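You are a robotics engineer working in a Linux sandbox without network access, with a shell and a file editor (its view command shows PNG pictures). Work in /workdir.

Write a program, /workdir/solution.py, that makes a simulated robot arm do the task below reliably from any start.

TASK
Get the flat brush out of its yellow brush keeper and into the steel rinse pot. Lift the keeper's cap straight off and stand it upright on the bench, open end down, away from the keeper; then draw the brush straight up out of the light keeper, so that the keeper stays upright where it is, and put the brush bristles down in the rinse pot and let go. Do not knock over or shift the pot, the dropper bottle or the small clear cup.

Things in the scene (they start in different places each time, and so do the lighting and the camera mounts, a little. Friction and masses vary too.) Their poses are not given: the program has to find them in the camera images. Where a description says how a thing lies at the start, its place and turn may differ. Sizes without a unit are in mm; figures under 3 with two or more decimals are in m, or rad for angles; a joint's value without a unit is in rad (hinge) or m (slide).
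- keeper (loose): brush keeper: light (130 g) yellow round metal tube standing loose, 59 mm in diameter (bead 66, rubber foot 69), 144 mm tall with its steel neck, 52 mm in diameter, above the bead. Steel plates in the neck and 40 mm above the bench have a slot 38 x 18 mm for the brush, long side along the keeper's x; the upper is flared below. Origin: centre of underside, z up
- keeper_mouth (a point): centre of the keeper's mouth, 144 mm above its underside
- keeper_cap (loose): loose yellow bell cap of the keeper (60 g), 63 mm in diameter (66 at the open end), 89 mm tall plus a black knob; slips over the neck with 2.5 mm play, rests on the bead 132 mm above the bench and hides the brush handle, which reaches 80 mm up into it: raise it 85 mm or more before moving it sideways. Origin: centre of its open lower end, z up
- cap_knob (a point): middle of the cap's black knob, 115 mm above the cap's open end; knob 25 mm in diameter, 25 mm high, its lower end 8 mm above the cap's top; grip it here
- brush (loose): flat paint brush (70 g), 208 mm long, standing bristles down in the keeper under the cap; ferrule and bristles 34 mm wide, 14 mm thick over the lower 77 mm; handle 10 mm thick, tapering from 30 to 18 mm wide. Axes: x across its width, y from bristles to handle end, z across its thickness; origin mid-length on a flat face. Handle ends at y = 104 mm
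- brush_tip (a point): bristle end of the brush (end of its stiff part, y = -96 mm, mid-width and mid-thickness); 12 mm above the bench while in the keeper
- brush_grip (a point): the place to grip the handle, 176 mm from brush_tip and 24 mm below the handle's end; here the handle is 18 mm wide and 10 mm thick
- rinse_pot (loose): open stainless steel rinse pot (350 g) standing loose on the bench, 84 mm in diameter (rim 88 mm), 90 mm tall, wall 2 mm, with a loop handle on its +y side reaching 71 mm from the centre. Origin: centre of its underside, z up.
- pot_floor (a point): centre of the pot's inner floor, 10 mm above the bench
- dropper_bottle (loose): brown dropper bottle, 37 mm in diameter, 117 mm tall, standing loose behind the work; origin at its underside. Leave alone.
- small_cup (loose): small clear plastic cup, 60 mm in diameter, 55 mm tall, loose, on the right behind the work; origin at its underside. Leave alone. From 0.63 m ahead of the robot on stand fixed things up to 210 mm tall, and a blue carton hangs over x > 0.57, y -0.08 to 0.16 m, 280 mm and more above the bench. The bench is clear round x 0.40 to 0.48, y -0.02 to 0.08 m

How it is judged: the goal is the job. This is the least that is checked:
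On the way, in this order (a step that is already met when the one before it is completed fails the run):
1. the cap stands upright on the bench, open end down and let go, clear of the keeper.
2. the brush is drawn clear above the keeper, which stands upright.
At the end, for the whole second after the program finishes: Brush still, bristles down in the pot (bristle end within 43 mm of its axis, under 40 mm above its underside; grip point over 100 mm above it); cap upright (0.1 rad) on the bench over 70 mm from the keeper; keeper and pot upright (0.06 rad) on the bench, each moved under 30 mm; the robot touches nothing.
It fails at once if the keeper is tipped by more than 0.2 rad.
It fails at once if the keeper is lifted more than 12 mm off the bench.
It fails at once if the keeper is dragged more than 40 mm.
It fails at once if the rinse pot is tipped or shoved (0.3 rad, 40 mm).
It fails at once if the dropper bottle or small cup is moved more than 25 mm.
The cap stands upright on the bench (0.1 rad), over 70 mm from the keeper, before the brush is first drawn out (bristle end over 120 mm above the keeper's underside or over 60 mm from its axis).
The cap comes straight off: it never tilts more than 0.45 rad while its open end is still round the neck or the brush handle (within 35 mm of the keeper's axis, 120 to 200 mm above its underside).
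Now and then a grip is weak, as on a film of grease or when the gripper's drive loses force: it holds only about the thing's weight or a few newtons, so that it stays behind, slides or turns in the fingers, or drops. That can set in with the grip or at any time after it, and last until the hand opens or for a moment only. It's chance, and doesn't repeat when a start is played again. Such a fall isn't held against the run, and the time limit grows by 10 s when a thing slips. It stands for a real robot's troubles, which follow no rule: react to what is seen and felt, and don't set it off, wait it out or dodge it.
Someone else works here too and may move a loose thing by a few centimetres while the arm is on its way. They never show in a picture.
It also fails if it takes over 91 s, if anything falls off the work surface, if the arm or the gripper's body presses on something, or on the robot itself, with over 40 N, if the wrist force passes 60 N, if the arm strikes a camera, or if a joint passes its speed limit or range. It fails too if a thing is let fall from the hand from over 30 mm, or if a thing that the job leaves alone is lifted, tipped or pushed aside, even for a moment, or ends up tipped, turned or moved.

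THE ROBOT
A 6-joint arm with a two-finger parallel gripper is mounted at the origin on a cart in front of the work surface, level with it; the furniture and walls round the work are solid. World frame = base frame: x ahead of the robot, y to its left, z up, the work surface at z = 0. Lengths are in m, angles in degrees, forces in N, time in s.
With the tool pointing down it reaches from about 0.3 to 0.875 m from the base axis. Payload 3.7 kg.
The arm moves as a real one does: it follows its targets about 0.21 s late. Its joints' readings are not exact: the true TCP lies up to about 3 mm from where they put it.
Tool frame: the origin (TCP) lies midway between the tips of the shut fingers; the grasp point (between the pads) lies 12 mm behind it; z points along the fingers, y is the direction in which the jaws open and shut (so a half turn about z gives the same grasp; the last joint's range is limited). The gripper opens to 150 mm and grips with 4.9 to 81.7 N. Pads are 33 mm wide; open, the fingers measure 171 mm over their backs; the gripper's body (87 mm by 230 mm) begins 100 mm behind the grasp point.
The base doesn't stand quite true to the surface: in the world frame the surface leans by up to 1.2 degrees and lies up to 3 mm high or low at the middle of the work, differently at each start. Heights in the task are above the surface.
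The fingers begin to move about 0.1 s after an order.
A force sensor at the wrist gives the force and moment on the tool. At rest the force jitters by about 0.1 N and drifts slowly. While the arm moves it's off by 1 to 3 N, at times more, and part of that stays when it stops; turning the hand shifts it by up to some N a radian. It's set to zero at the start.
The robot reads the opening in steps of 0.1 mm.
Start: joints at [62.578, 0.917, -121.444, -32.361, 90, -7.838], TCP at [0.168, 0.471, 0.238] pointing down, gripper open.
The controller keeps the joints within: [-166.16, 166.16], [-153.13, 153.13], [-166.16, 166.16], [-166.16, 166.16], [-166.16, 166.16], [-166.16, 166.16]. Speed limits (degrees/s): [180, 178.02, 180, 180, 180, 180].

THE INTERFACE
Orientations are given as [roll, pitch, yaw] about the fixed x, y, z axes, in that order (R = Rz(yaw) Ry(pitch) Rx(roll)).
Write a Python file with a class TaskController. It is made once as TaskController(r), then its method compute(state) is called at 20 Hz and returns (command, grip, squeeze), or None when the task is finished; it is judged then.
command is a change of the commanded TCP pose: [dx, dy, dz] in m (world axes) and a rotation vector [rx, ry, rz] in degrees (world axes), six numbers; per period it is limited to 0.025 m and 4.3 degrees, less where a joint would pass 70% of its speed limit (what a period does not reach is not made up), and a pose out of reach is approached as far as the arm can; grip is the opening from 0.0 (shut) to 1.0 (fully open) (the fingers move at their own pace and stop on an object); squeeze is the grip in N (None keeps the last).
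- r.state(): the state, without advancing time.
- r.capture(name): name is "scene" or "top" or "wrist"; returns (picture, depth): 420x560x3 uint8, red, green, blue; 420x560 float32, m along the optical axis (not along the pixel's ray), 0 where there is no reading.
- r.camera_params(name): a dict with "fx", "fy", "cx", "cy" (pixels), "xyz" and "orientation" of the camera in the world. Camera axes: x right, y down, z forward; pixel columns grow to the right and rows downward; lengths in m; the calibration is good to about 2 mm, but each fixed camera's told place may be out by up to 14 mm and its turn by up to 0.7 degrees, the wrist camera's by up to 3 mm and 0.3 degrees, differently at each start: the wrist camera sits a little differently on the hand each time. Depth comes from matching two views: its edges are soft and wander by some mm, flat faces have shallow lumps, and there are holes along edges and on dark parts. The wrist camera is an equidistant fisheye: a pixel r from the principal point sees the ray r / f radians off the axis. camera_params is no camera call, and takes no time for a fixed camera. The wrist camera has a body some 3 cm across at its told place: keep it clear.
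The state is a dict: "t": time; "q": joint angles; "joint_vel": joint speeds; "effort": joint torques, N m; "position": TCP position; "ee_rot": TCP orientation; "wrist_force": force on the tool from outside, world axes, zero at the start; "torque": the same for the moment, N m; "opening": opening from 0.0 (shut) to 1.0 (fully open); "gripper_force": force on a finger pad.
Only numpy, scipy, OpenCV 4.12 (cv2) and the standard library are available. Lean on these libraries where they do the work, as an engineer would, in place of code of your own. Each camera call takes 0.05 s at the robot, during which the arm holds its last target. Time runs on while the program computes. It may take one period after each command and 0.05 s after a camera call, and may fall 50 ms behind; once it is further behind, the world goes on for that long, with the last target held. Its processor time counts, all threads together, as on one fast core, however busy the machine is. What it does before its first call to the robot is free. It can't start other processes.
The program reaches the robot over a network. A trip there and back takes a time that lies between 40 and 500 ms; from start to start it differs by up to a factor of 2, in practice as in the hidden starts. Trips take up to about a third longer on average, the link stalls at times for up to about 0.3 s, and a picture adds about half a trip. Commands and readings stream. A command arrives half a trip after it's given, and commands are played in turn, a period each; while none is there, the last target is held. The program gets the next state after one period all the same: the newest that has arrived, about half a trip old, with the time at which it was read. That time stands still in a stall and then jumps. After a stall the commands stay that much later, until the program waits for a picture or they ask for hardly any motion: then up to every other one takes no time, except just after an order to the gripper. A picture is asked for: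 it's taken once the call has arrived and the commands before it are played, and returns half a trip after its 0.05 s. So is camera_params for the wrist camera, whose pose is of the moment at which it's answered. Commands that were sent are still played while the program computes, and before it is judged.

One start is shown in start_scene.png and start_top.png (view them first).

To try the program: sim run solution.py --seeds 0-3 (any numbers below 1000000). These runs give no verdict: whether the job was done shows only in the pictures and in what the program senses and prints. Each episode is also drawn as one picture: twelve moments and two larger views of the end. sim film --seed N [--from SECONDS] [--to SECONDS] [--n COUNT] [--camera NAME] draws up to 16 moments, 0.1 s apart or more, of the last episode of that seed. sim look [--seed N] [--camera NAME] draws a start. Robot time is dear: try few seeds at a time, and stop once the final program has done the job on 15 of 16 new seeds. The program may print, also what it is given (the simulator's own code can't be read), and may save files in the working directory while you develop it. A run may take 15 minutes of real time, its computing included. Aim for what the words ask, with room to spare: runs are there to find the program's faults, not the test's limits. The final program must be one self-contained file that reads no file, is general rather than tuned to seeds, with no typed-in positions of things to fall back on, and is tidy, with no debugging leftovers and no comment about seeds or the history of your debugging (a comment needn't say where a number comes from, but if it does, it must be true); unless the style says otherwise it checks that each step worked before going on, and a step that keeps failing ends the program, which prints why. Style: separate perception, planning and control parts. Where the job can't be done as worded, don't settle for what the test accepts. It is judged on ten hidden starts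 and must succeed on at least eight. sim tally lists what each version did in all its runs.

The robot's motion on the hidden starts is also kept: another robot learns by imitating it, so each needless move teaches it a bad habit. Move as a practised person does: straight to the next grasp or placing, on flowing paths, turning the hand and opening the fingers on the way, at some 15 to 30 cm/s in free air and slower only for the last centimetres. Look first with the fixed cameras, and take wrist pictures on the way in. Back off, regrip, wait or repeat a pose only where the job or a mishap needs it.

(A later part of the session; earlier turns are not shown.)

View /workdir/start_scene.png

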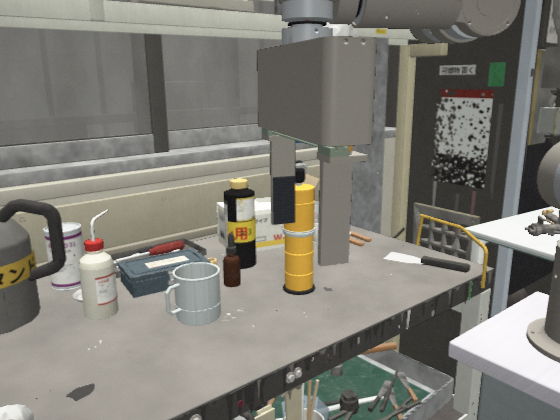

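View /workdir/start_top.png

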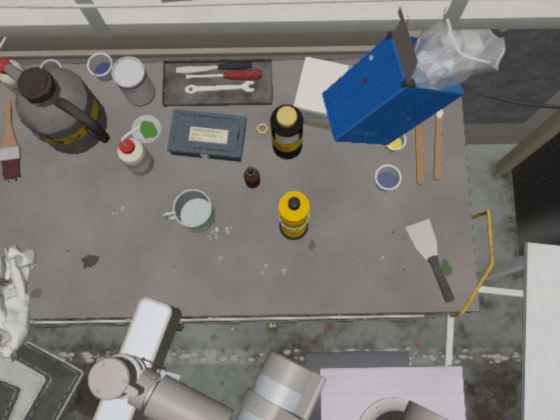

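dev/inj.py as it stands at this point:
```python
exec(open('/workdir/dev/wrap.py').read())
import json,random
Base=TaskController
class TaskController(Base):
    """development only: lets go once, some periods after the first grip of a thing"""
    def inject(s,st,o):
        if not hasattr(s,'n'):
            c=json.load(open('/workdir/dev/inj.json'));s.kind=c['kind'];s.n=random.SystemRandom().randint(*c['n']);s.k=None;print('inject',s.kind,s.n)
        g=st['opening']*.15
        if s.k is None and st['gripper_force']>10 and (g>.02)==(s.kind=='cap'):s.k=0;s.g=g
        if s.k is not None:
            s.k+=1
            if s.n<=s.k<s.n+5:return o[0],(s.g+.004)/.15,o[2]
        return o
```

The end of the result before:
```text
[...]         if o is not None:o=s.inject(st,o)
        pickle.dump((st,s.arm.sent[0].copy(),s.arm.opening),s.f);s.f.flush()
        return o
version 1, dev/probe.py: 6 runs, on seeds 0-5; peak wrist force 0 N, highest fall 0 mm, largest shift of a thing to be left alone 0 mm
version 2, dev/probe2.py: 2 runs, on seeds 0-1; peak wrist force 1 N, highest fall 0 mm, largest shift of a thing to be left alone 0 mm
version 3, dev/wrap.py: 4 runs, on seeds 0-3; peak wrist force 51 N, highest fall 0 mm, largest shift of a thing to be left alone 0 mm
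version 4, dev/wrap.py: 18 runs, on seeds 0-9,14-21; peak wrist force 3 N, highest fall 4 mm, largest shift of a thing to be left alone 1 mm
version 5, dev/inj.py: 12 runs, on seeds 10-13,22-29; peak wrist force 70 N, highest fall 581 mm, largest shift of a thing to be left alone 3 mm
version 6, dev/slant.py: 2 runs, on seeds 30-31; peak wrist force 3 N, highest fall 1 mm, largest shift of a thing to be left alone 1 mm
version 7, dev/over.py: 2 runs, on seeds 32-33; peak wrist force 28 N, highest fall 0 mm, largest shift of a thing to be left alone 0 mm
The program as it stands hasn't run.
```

```bash
cd /workdir && echo '{"kind":"cap","n":[12,15]}' > dev/inj.json && sim run dev/inj.py --seeds 34 2>&1 | tail -20
```

```text
seed 34: ran (23.56 s)
  peaks (forces smoothed over 0.04 s; joint_speed as a share of its limit): {'wrist_N': 2.43, 'joint_speed': 0.38}
  printed:
    log 20710_12cf
    inject cap 14
    No firm hold on the cap.
    The cap does not stand clear of the keeper yet: taking it again.
    Done: the cap stands on the bench and the brush is in the pot.
seed 34 drawn, picture: /workdir/pics/film_47_34.png
1 run
```

View /workdir/pics/film_47_34.png

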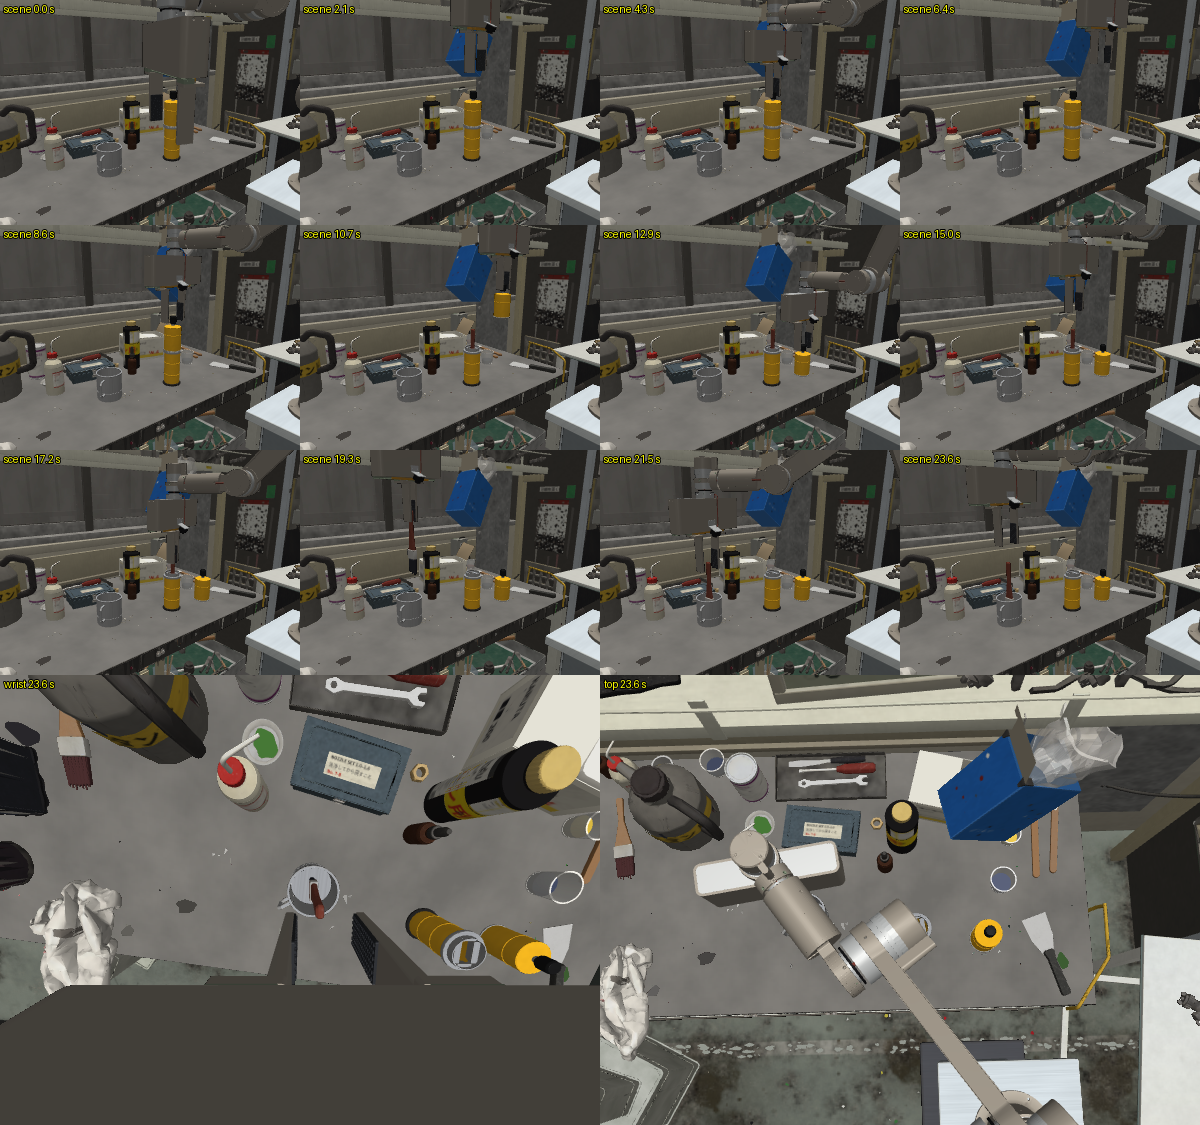

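```bash
cd /workdir && sim run solution.py --seeds 100-103 2>&1 | tail -40
```

```text
seed 100: ran (18.06 s)
  peaks (forces smoothed over 0.04 s; joint_speed as a share of its limit): {'wrist_N': 2.4, 'joint_speed': 0.5}
  printed:
    Done: the cap stands on the bench and the brush is in the pot.
seed 101: ran (17.35 s, 0.05 s of it while the program computed)
  peaks (forces smoothed over 0.04 s; joint_speed as a share of its limit): {'wrist_N': 2.32, 'joint_speed': 0.23}
  printed:
    Done: the cap stands on the bench and the brush is in the pot.
seed 102: ran (17.25 s)
  peaks (forces smoothed over 0.04 s; joint_speed as a share of its limit): {'wrist_N': 2.39, 'joint_speed': 0.27}
  printed:
    Done: the cap stands on the bench and the brush is in the pot.
seed 103: ran (16.86 s, 0.05 s of it while the program computed)
  peaks (forces smoothed over 0.04 s; joint_speed as a share of its limit): {'wrist_N': 2.34, 'joint_speed': 0.38}
  printed:
    Done: the cap stands on the bench and the brush is in the pot.
seed 100 drawn, picture: /workdir/pics/film_51_100.png
seed 101 drawn, picture: /workdir/pics/film_51_101.png
seed 102 drawn, picture: /workdir/pics/film_51_102.png
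seed 103 drawn, picture: /workdir/pics/film_51_103.png
4 run
```

View /workdir/pics/film_51_100.png

```bash
cd /workdir && sim run solution.py --seeds 104-109 2>&1 | tail -50
```

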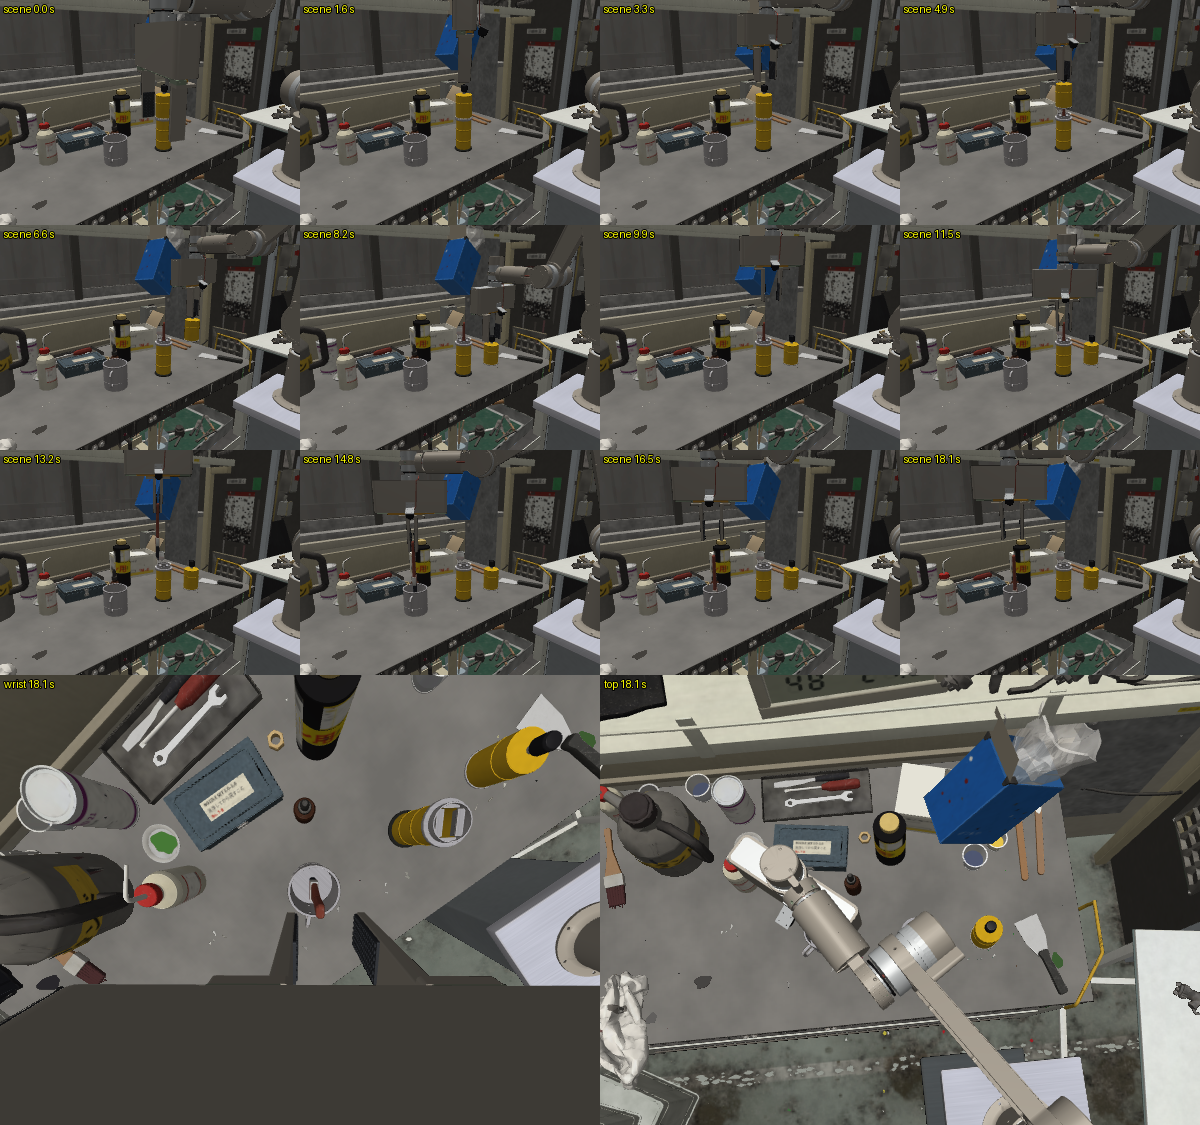

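```text
seed 104: ran (19.32 s, 0.05 s of it while the program computed)
  peaks (forces smoothed over 0.04 s; joint_speed as a share of its limit): {'wrist_N': 2.4, 'joint_speed': 0.35}
  printed:
    No firm hold on the brush.
    The brush is not in the pot yet: taking it again.
    Done: the cap stands on the bench and the brush is in the pot.
seed 105: ran (18.34 s, 0.06 s of it while the program computed)
  peaks (forces smoothed over 0.04 s; joint_speed as a share of its limit): {'wrist_N': 2.38, 'joint_speed': 0.36}
  printed:
    Done: the cap stands on the bench and the brush is in the pot.
seed 106: ran (18.3 s, 0.05 s of it while the program computed)
  peaks (forces smoothed over 0.04 s; joint_speed as a share of its limit): {'wrist_N': 2.36, 'joint_speed': 0.27}
  printed:
    Done: the cap stands on the bench and the brush is in the pot.
seed 107: ran (20.61 s, 0.05 s of it while the program computed)
  peaks (forces smoothed over 0.04 s; joint_speed as a share of its limit): {'wrist_N': 2.75, 'joint_speed': 0.37}
  printed:
    No firm hold on the cap.
    The cap does not stand clear of the keeper yet: taking it again.
    No firm hold on the cap.
    The cap does not stand clear of the keeper yet: taking it again.
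    Done: the cap stands on the bench and the brush is in the pot.
seed 108: ran (18.34 s)
  peaks (forces smoothed over 0.04 s; joint_speed as a share of its limit): {'wrist_N': 2.44, 'joint_speed': 0.41}
  printed:
    Done: the cap stands on the bench and the brush is in the pot.
seed 109: ran (18.36 s)
  peaks (forces smoothed over 0.04 s; joint_speed as a share of its limit): {'wrist_N': 11.33, 'joint_speed': 0.24}
  printed:
    Done: the cap stands on the bench and the brush is in the pot.
seed 104 drawn, picture: /workdir/pics/film_57_104.png
seed 105 drawn, picture: /workdir/pics/film_57_105.png
seed 106 drawn, picture: /workdir/pics/film_57_106.png
seed 107 drawn, picture: /workdir/pics/film_57_107.png
seed 108 drawn, picture: /workdir/pics/film_57_108.png
seed 109 drawn, picture: /workdir/pics/film_57_109.png
6 run
```

View /workdir/pics/film_57_104.png

View /workdir/pics/film_57_107.png

View /workdir/pics/film_57_109.png

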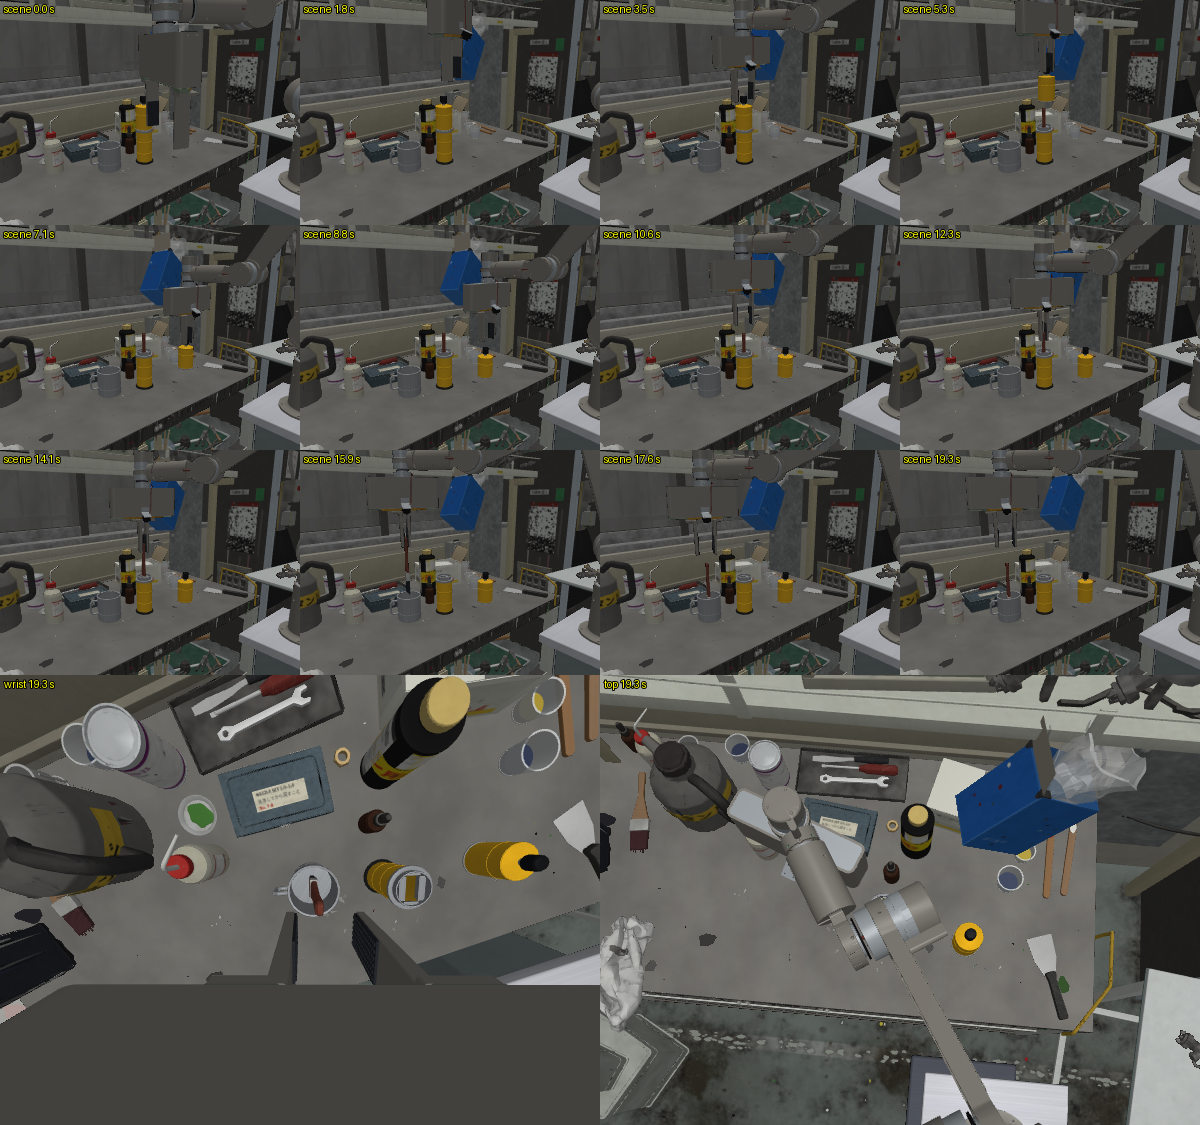

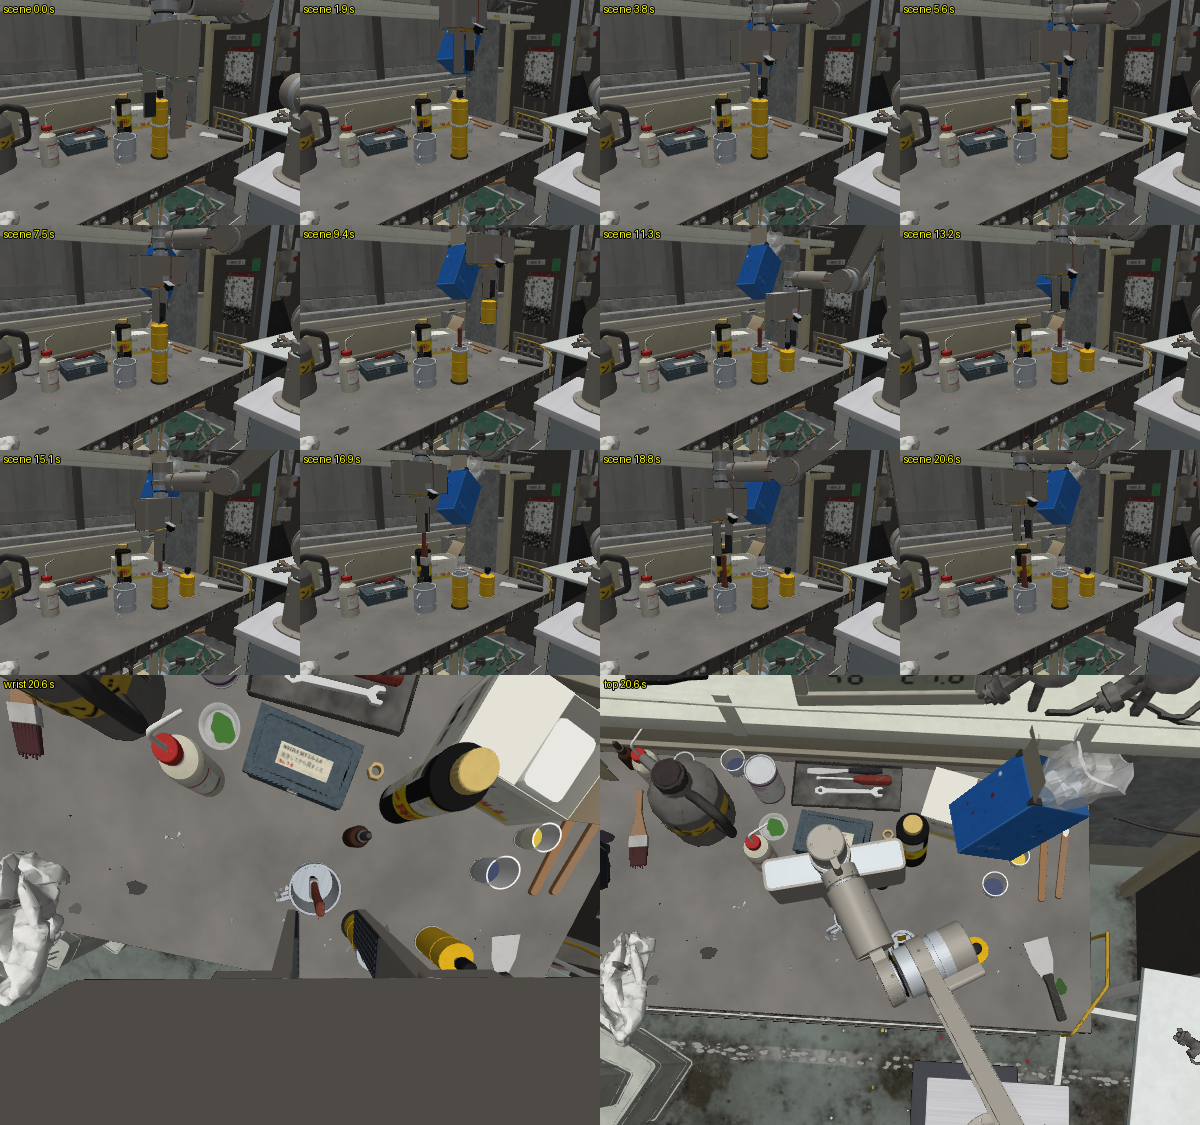

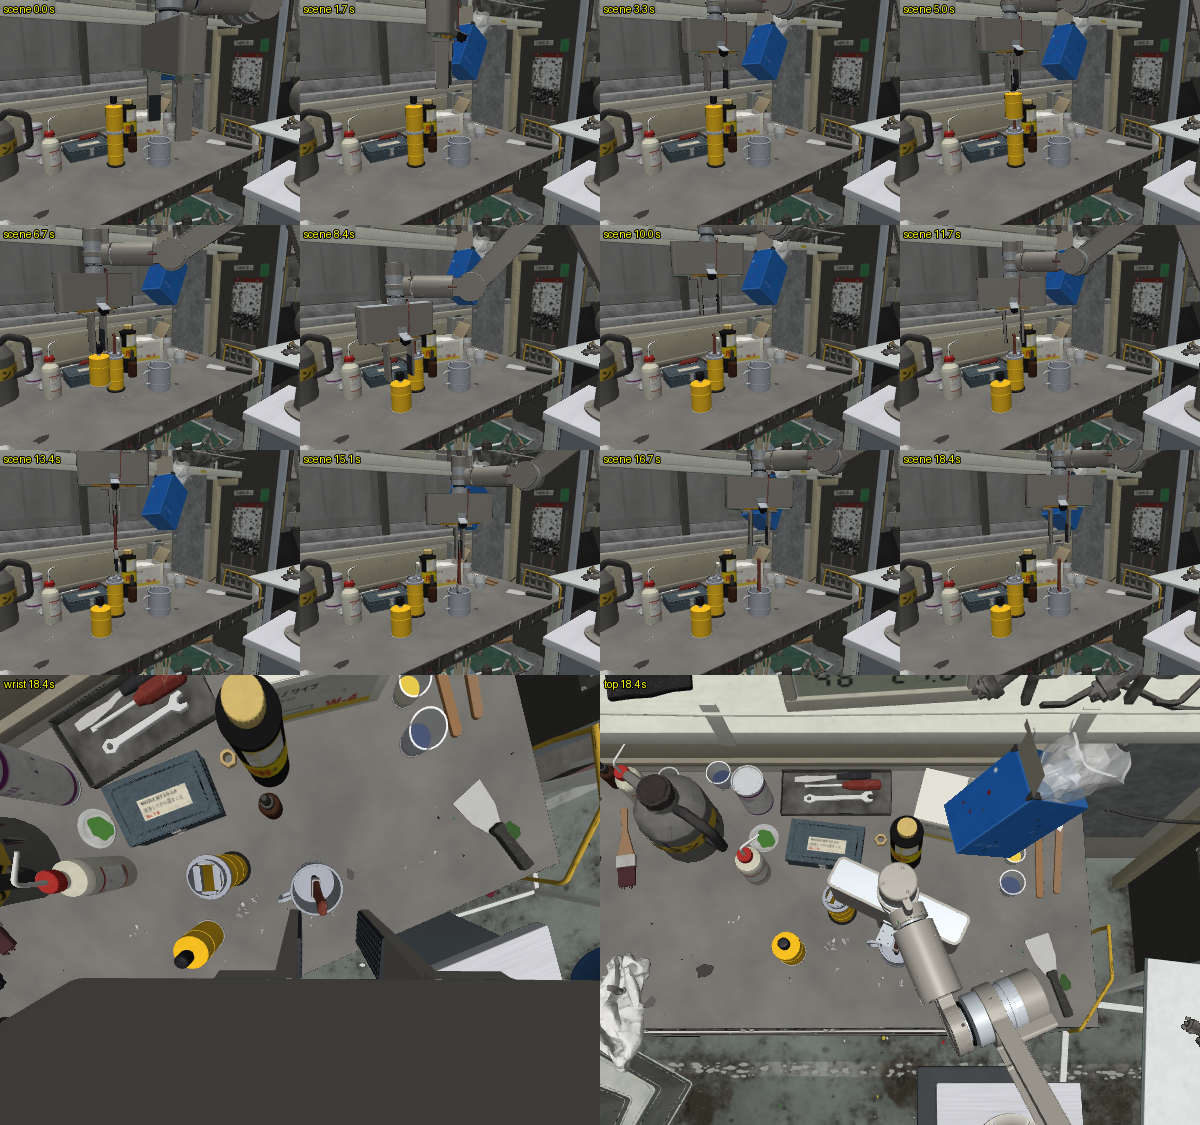

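```bash
cd /workdir && sim film --seed 107 --from 3.6 --to 7.8 --n 16 --camera wrist; sim film --seed 109 --from 7.0 --to 8.5 --n 16 --camera scene
```

```text
picture: /workdir/pics/part_1_107.png
picture: /workdir/pics/part_2_109.png
```

View /workdir/pics/part_1_107.png

View /workdir/pics/part_2_109.png

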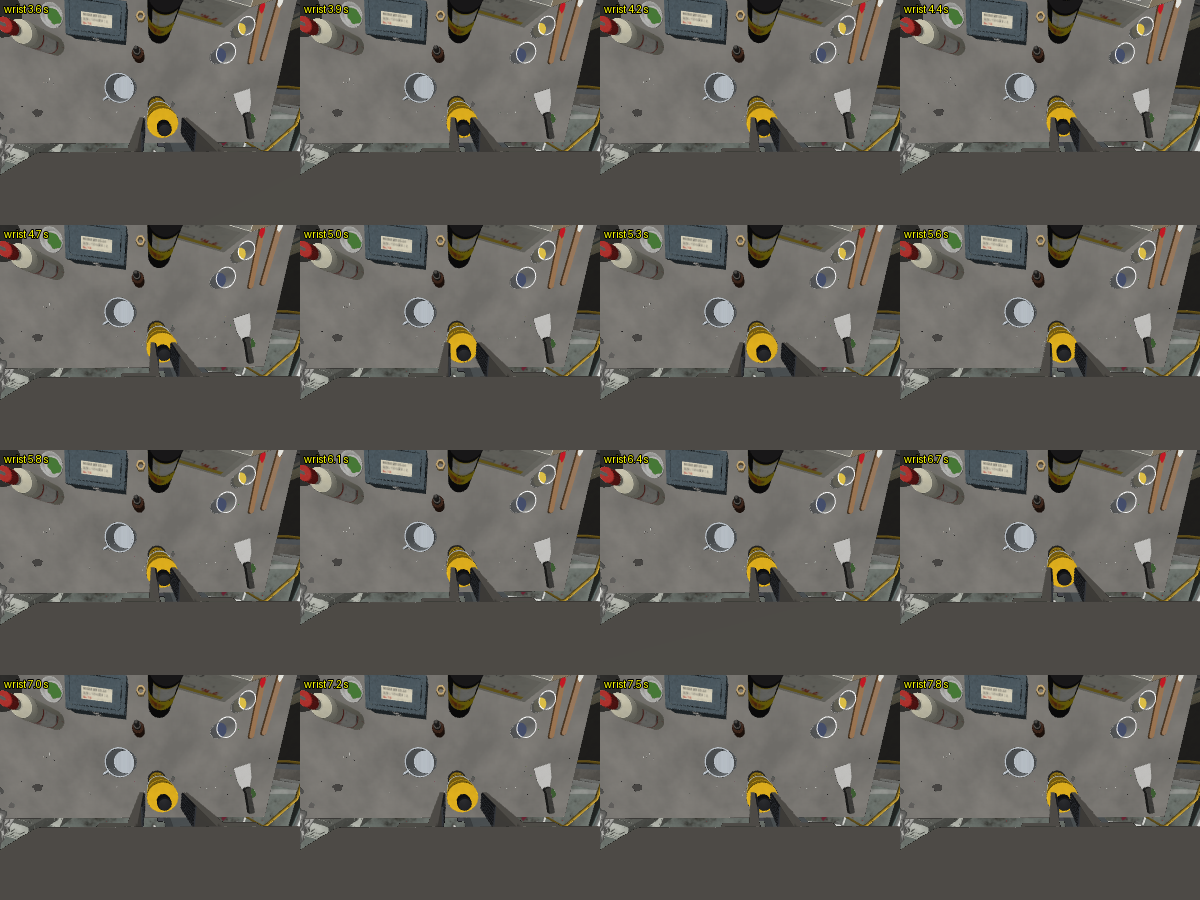

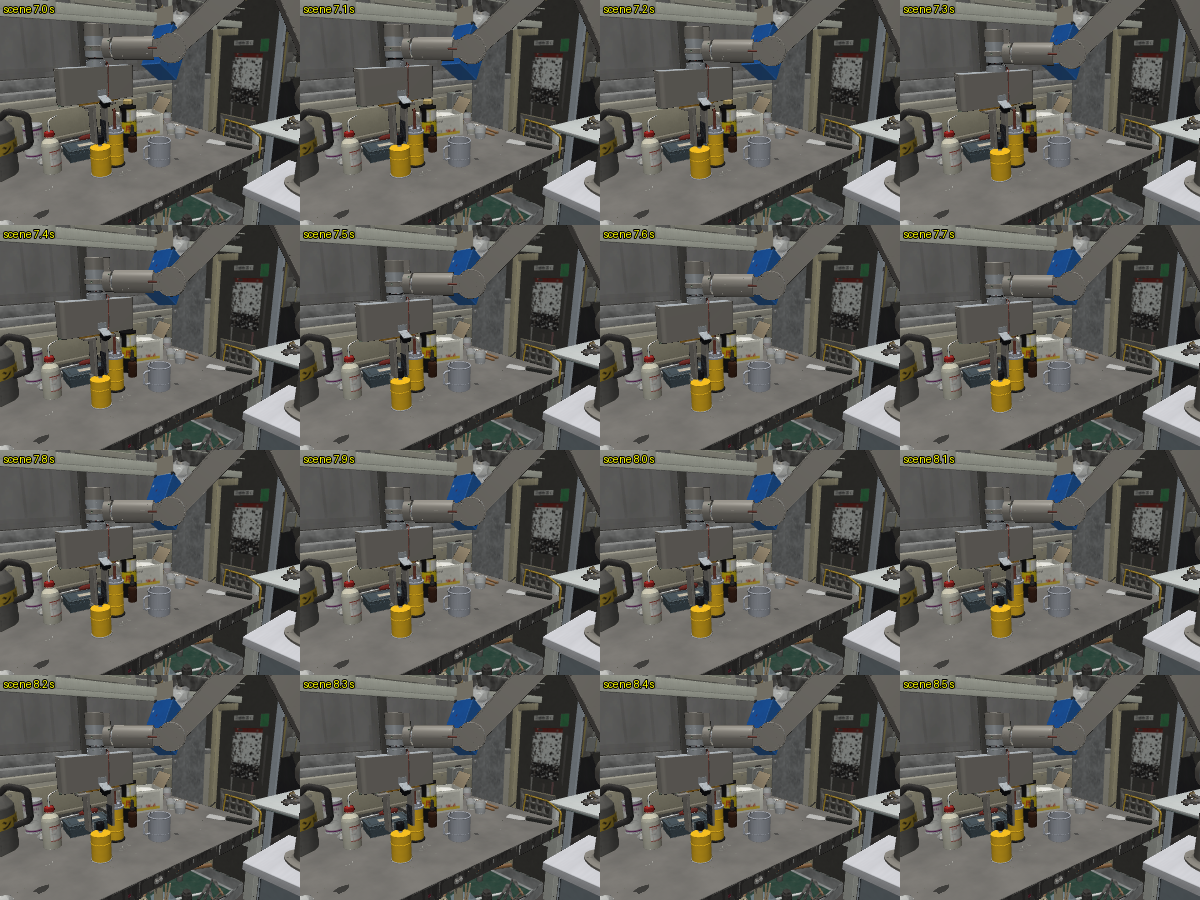

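```bash
cd /workdir && sim run solution.py --seeds 110-115 2>&1 | tail -50; sim tally
```

```text
seed 110: ran (17.62 s)
  peaks (forces smoothed over 0.04 s; joint_speed as a share of its limit): {'wrist_N': 2.33, 'joint_speed': 0.26}
  printed:
    Done: the cap stands on the bench and the brush is in the pot.
seed 111: ran (19.06 s)
  peaks (forces smoothed over 0.04 s; joint_speed as a share of its limit): {'wrist_N': 2.39, 'joint_speed': 0.37}
  printed:
    No firm hold on the cap.
    The cap does not stand clear of the keeper yet: taking it again.
    Done: the cap stands on the bench and the brush is in the pot.
seed 112: ran (18.14 s)
  peaks (forces smoothed over 0.04 s; joint_speed as a share of its limit): {'wrist_N': 2.38, 'joint_speed': 0.47}
  printed:
    Done: the cap stands on the bench and the brush is in the pot.
seed 113: ran (17.42 s, 0.05 s of it while the program computed)
  peaks (forces smoothed over 0.04 s; joint_speed as a share of its limit): {'wrist_N': 2.94, 'joint_speed': 0.28}
  printed:
    Done: the cap stands on the bench and the brush is in the pot.
seed 114: ran (17.24 s)
  peaks (forces smoothed over 0.04 s; joint_speed as a share of its limit): {'wrist_N': 2.56, 'joint_speed': 0.39}
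  printed:
    Done: the cap stands on the bench and the brush is in the pot.
seed 115: ran (18.37 s)
  peaks (forces smoothed over 0.04 s; joint_speed as a share of its limit): {'wrist_N': 2.34, 'joint_speed': 0.32}
  printed:
    Done: the cap stands on the bench and the brush is in the pot.
seed 110 drawn, picture: /workdir/pics/film_63_110.png
seed 111 drawn, picture: /workdir/pics/film_63_111.png
seed 112 drawn, picture: /workdir/pics/film_63_112.png
seed 113 drawn, picture: /workdir/pics/film_63_113.png
seed 114 drawn, picture: /workdir/pics/film_63_114.png
seed 115 drawn, picture: /workdir/pics/film_63_115.png
6 run
version 1, dev/probe.py: 6 runs, on seeds 0-5; peak wrist force 0 N, highest fall 0 mm, largest shift of a thing to be left alone 0 mm
version 2, dev/probe2.py: 2 runs, on seeds 0-1; peak wrist force 1 N, highest fall 0 mm, largest shift of a thing to be left alone 0 mm
version 3, dev/wrap.py: 4 runs, on seeds 0-3; peak wrist force 51 N, highest fall 0 mm, largest shift of a thing to be left alone 0 mm
version 4, dev/wrap.py: 18 runs, on seeds 0-9,14-21; peak wrist force 3 N, highest fall 4 mm, largest shift of a thing to be left alone 1 mm
version 5, dev/inj.py: 13 runs, on seeds 10-13,22-29,34; peak wrist force 70 N, highest fall 581 mm, largest shift of a thing to be left alone 3 mm
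version 6, dev/slant.py: 2 runs, on seeds 30-31; peak wrist force 3 N, highest fall 1 mm, largest shift of a thing to be left alone 1 mm
version 7, dev/over.py: 2 runs, on seeds 32-33; peak wrist force 28 N, highest fall 0 mm, largest shift of a thing to be left alone 0 mm
version 8, solution.py as it stands: 16 runs, on seeds 100-115; peak wrist force 11 N, highest fall 1 mm, largest shift of a thing to be left alone 2 mm
```

```bash
cd /workdir && python3 - <<'EOF'
import cv2,glob,numpy as np
T=[]
for s in range(100,116):
    im=cv2.imread(sorted(glob.glob(f'pics/film_*_{s}.png'))[-1])
    a=cv2.resize(im[520:660,950:1160],(300,200),interpolation=cv2.INTER_CUBIC)
    b=cv2.resize(im[790:990,150:600],(300,133),interpolation=cv2.INTER_AREA)
    t=np.vstack([a,b]);t=cv2.convertScaleAbs(t,alpha=1.3)
    cv2.putText(t,str(s),(4,16),0,.55,(0,255,255),1);T.append(t)
cv2.imwrite('dev/ends.png',np.vstack([np.hstack(T[i:i+4]) for i in range(0,16,4)]))
EOF
grep -nE "open\(|seed|TODO|import " solution.py
```

View /workdir/dev/ends.png

```text
12:from dataclasses import dataclass, replace
13:from itertools import product
15:import cv2
16:import numpy as np
17:from scipy.interpolate import CubicHermiteSpline
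18:from scipy.ndimage import map_coordinates
19:from scipy.optimize import least_squares
20:from scipy.spatial import cKDTree
21:from scipy.spatial.transform import Rotation
1023:    def open(self, opening, until_gap):
1113:            yield from arm.open(opening, until_gap=arm.gap() + 0.001)
1116:        yield from arm.open(opening, until_gap=opening - 0.02)
```

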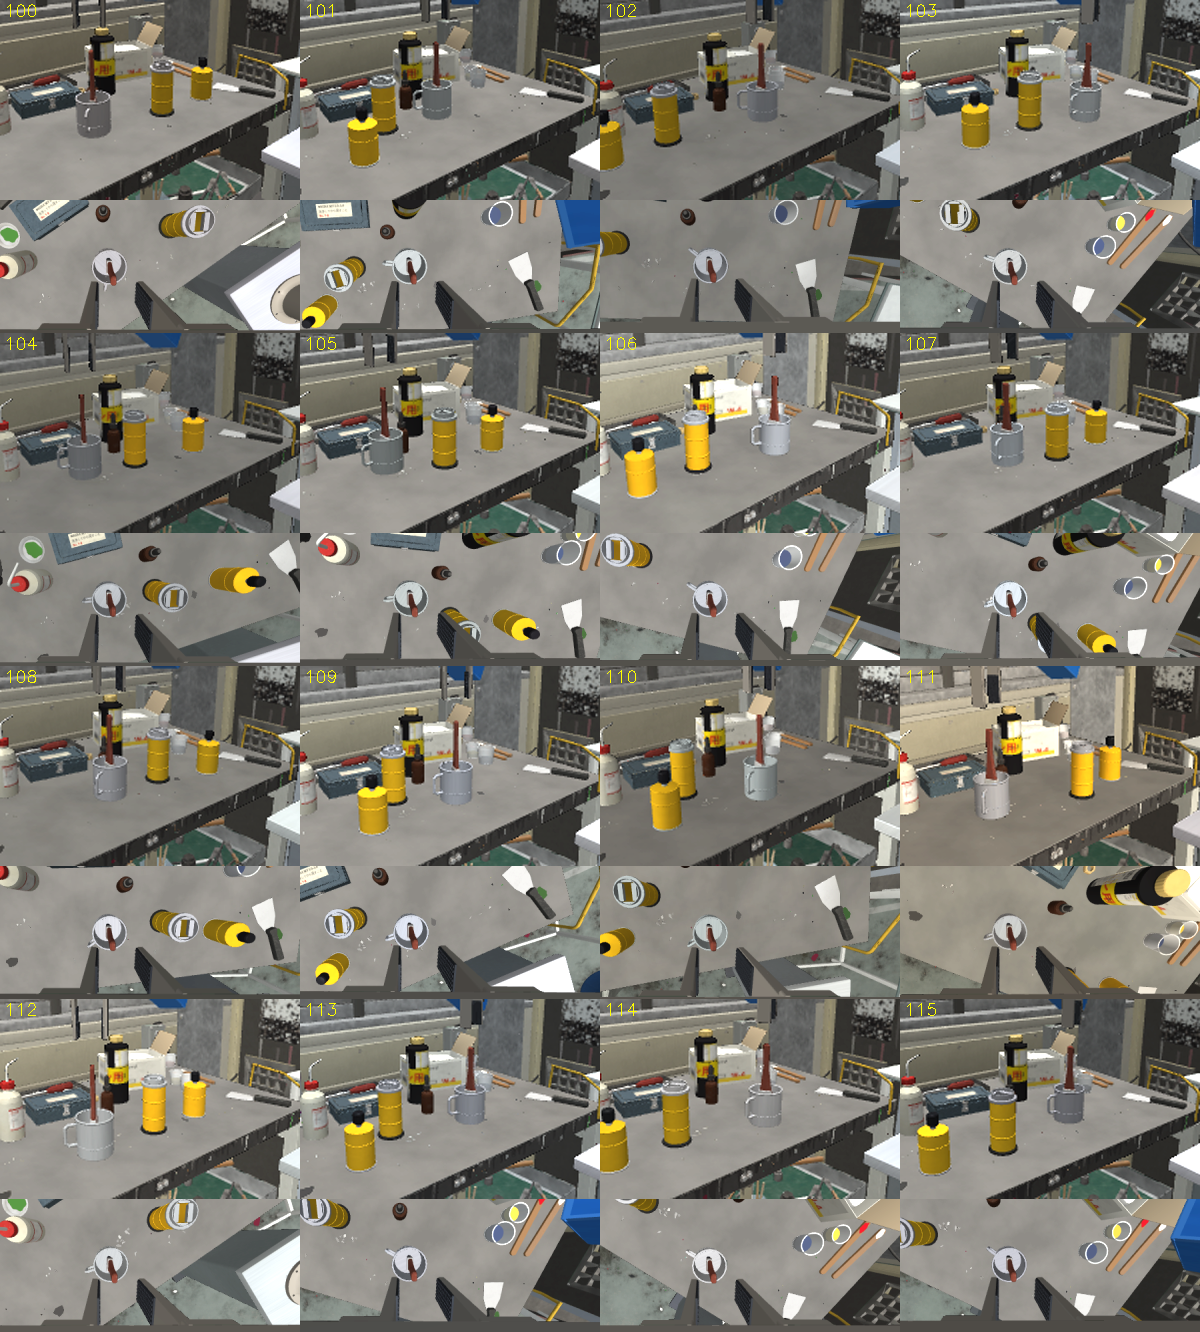

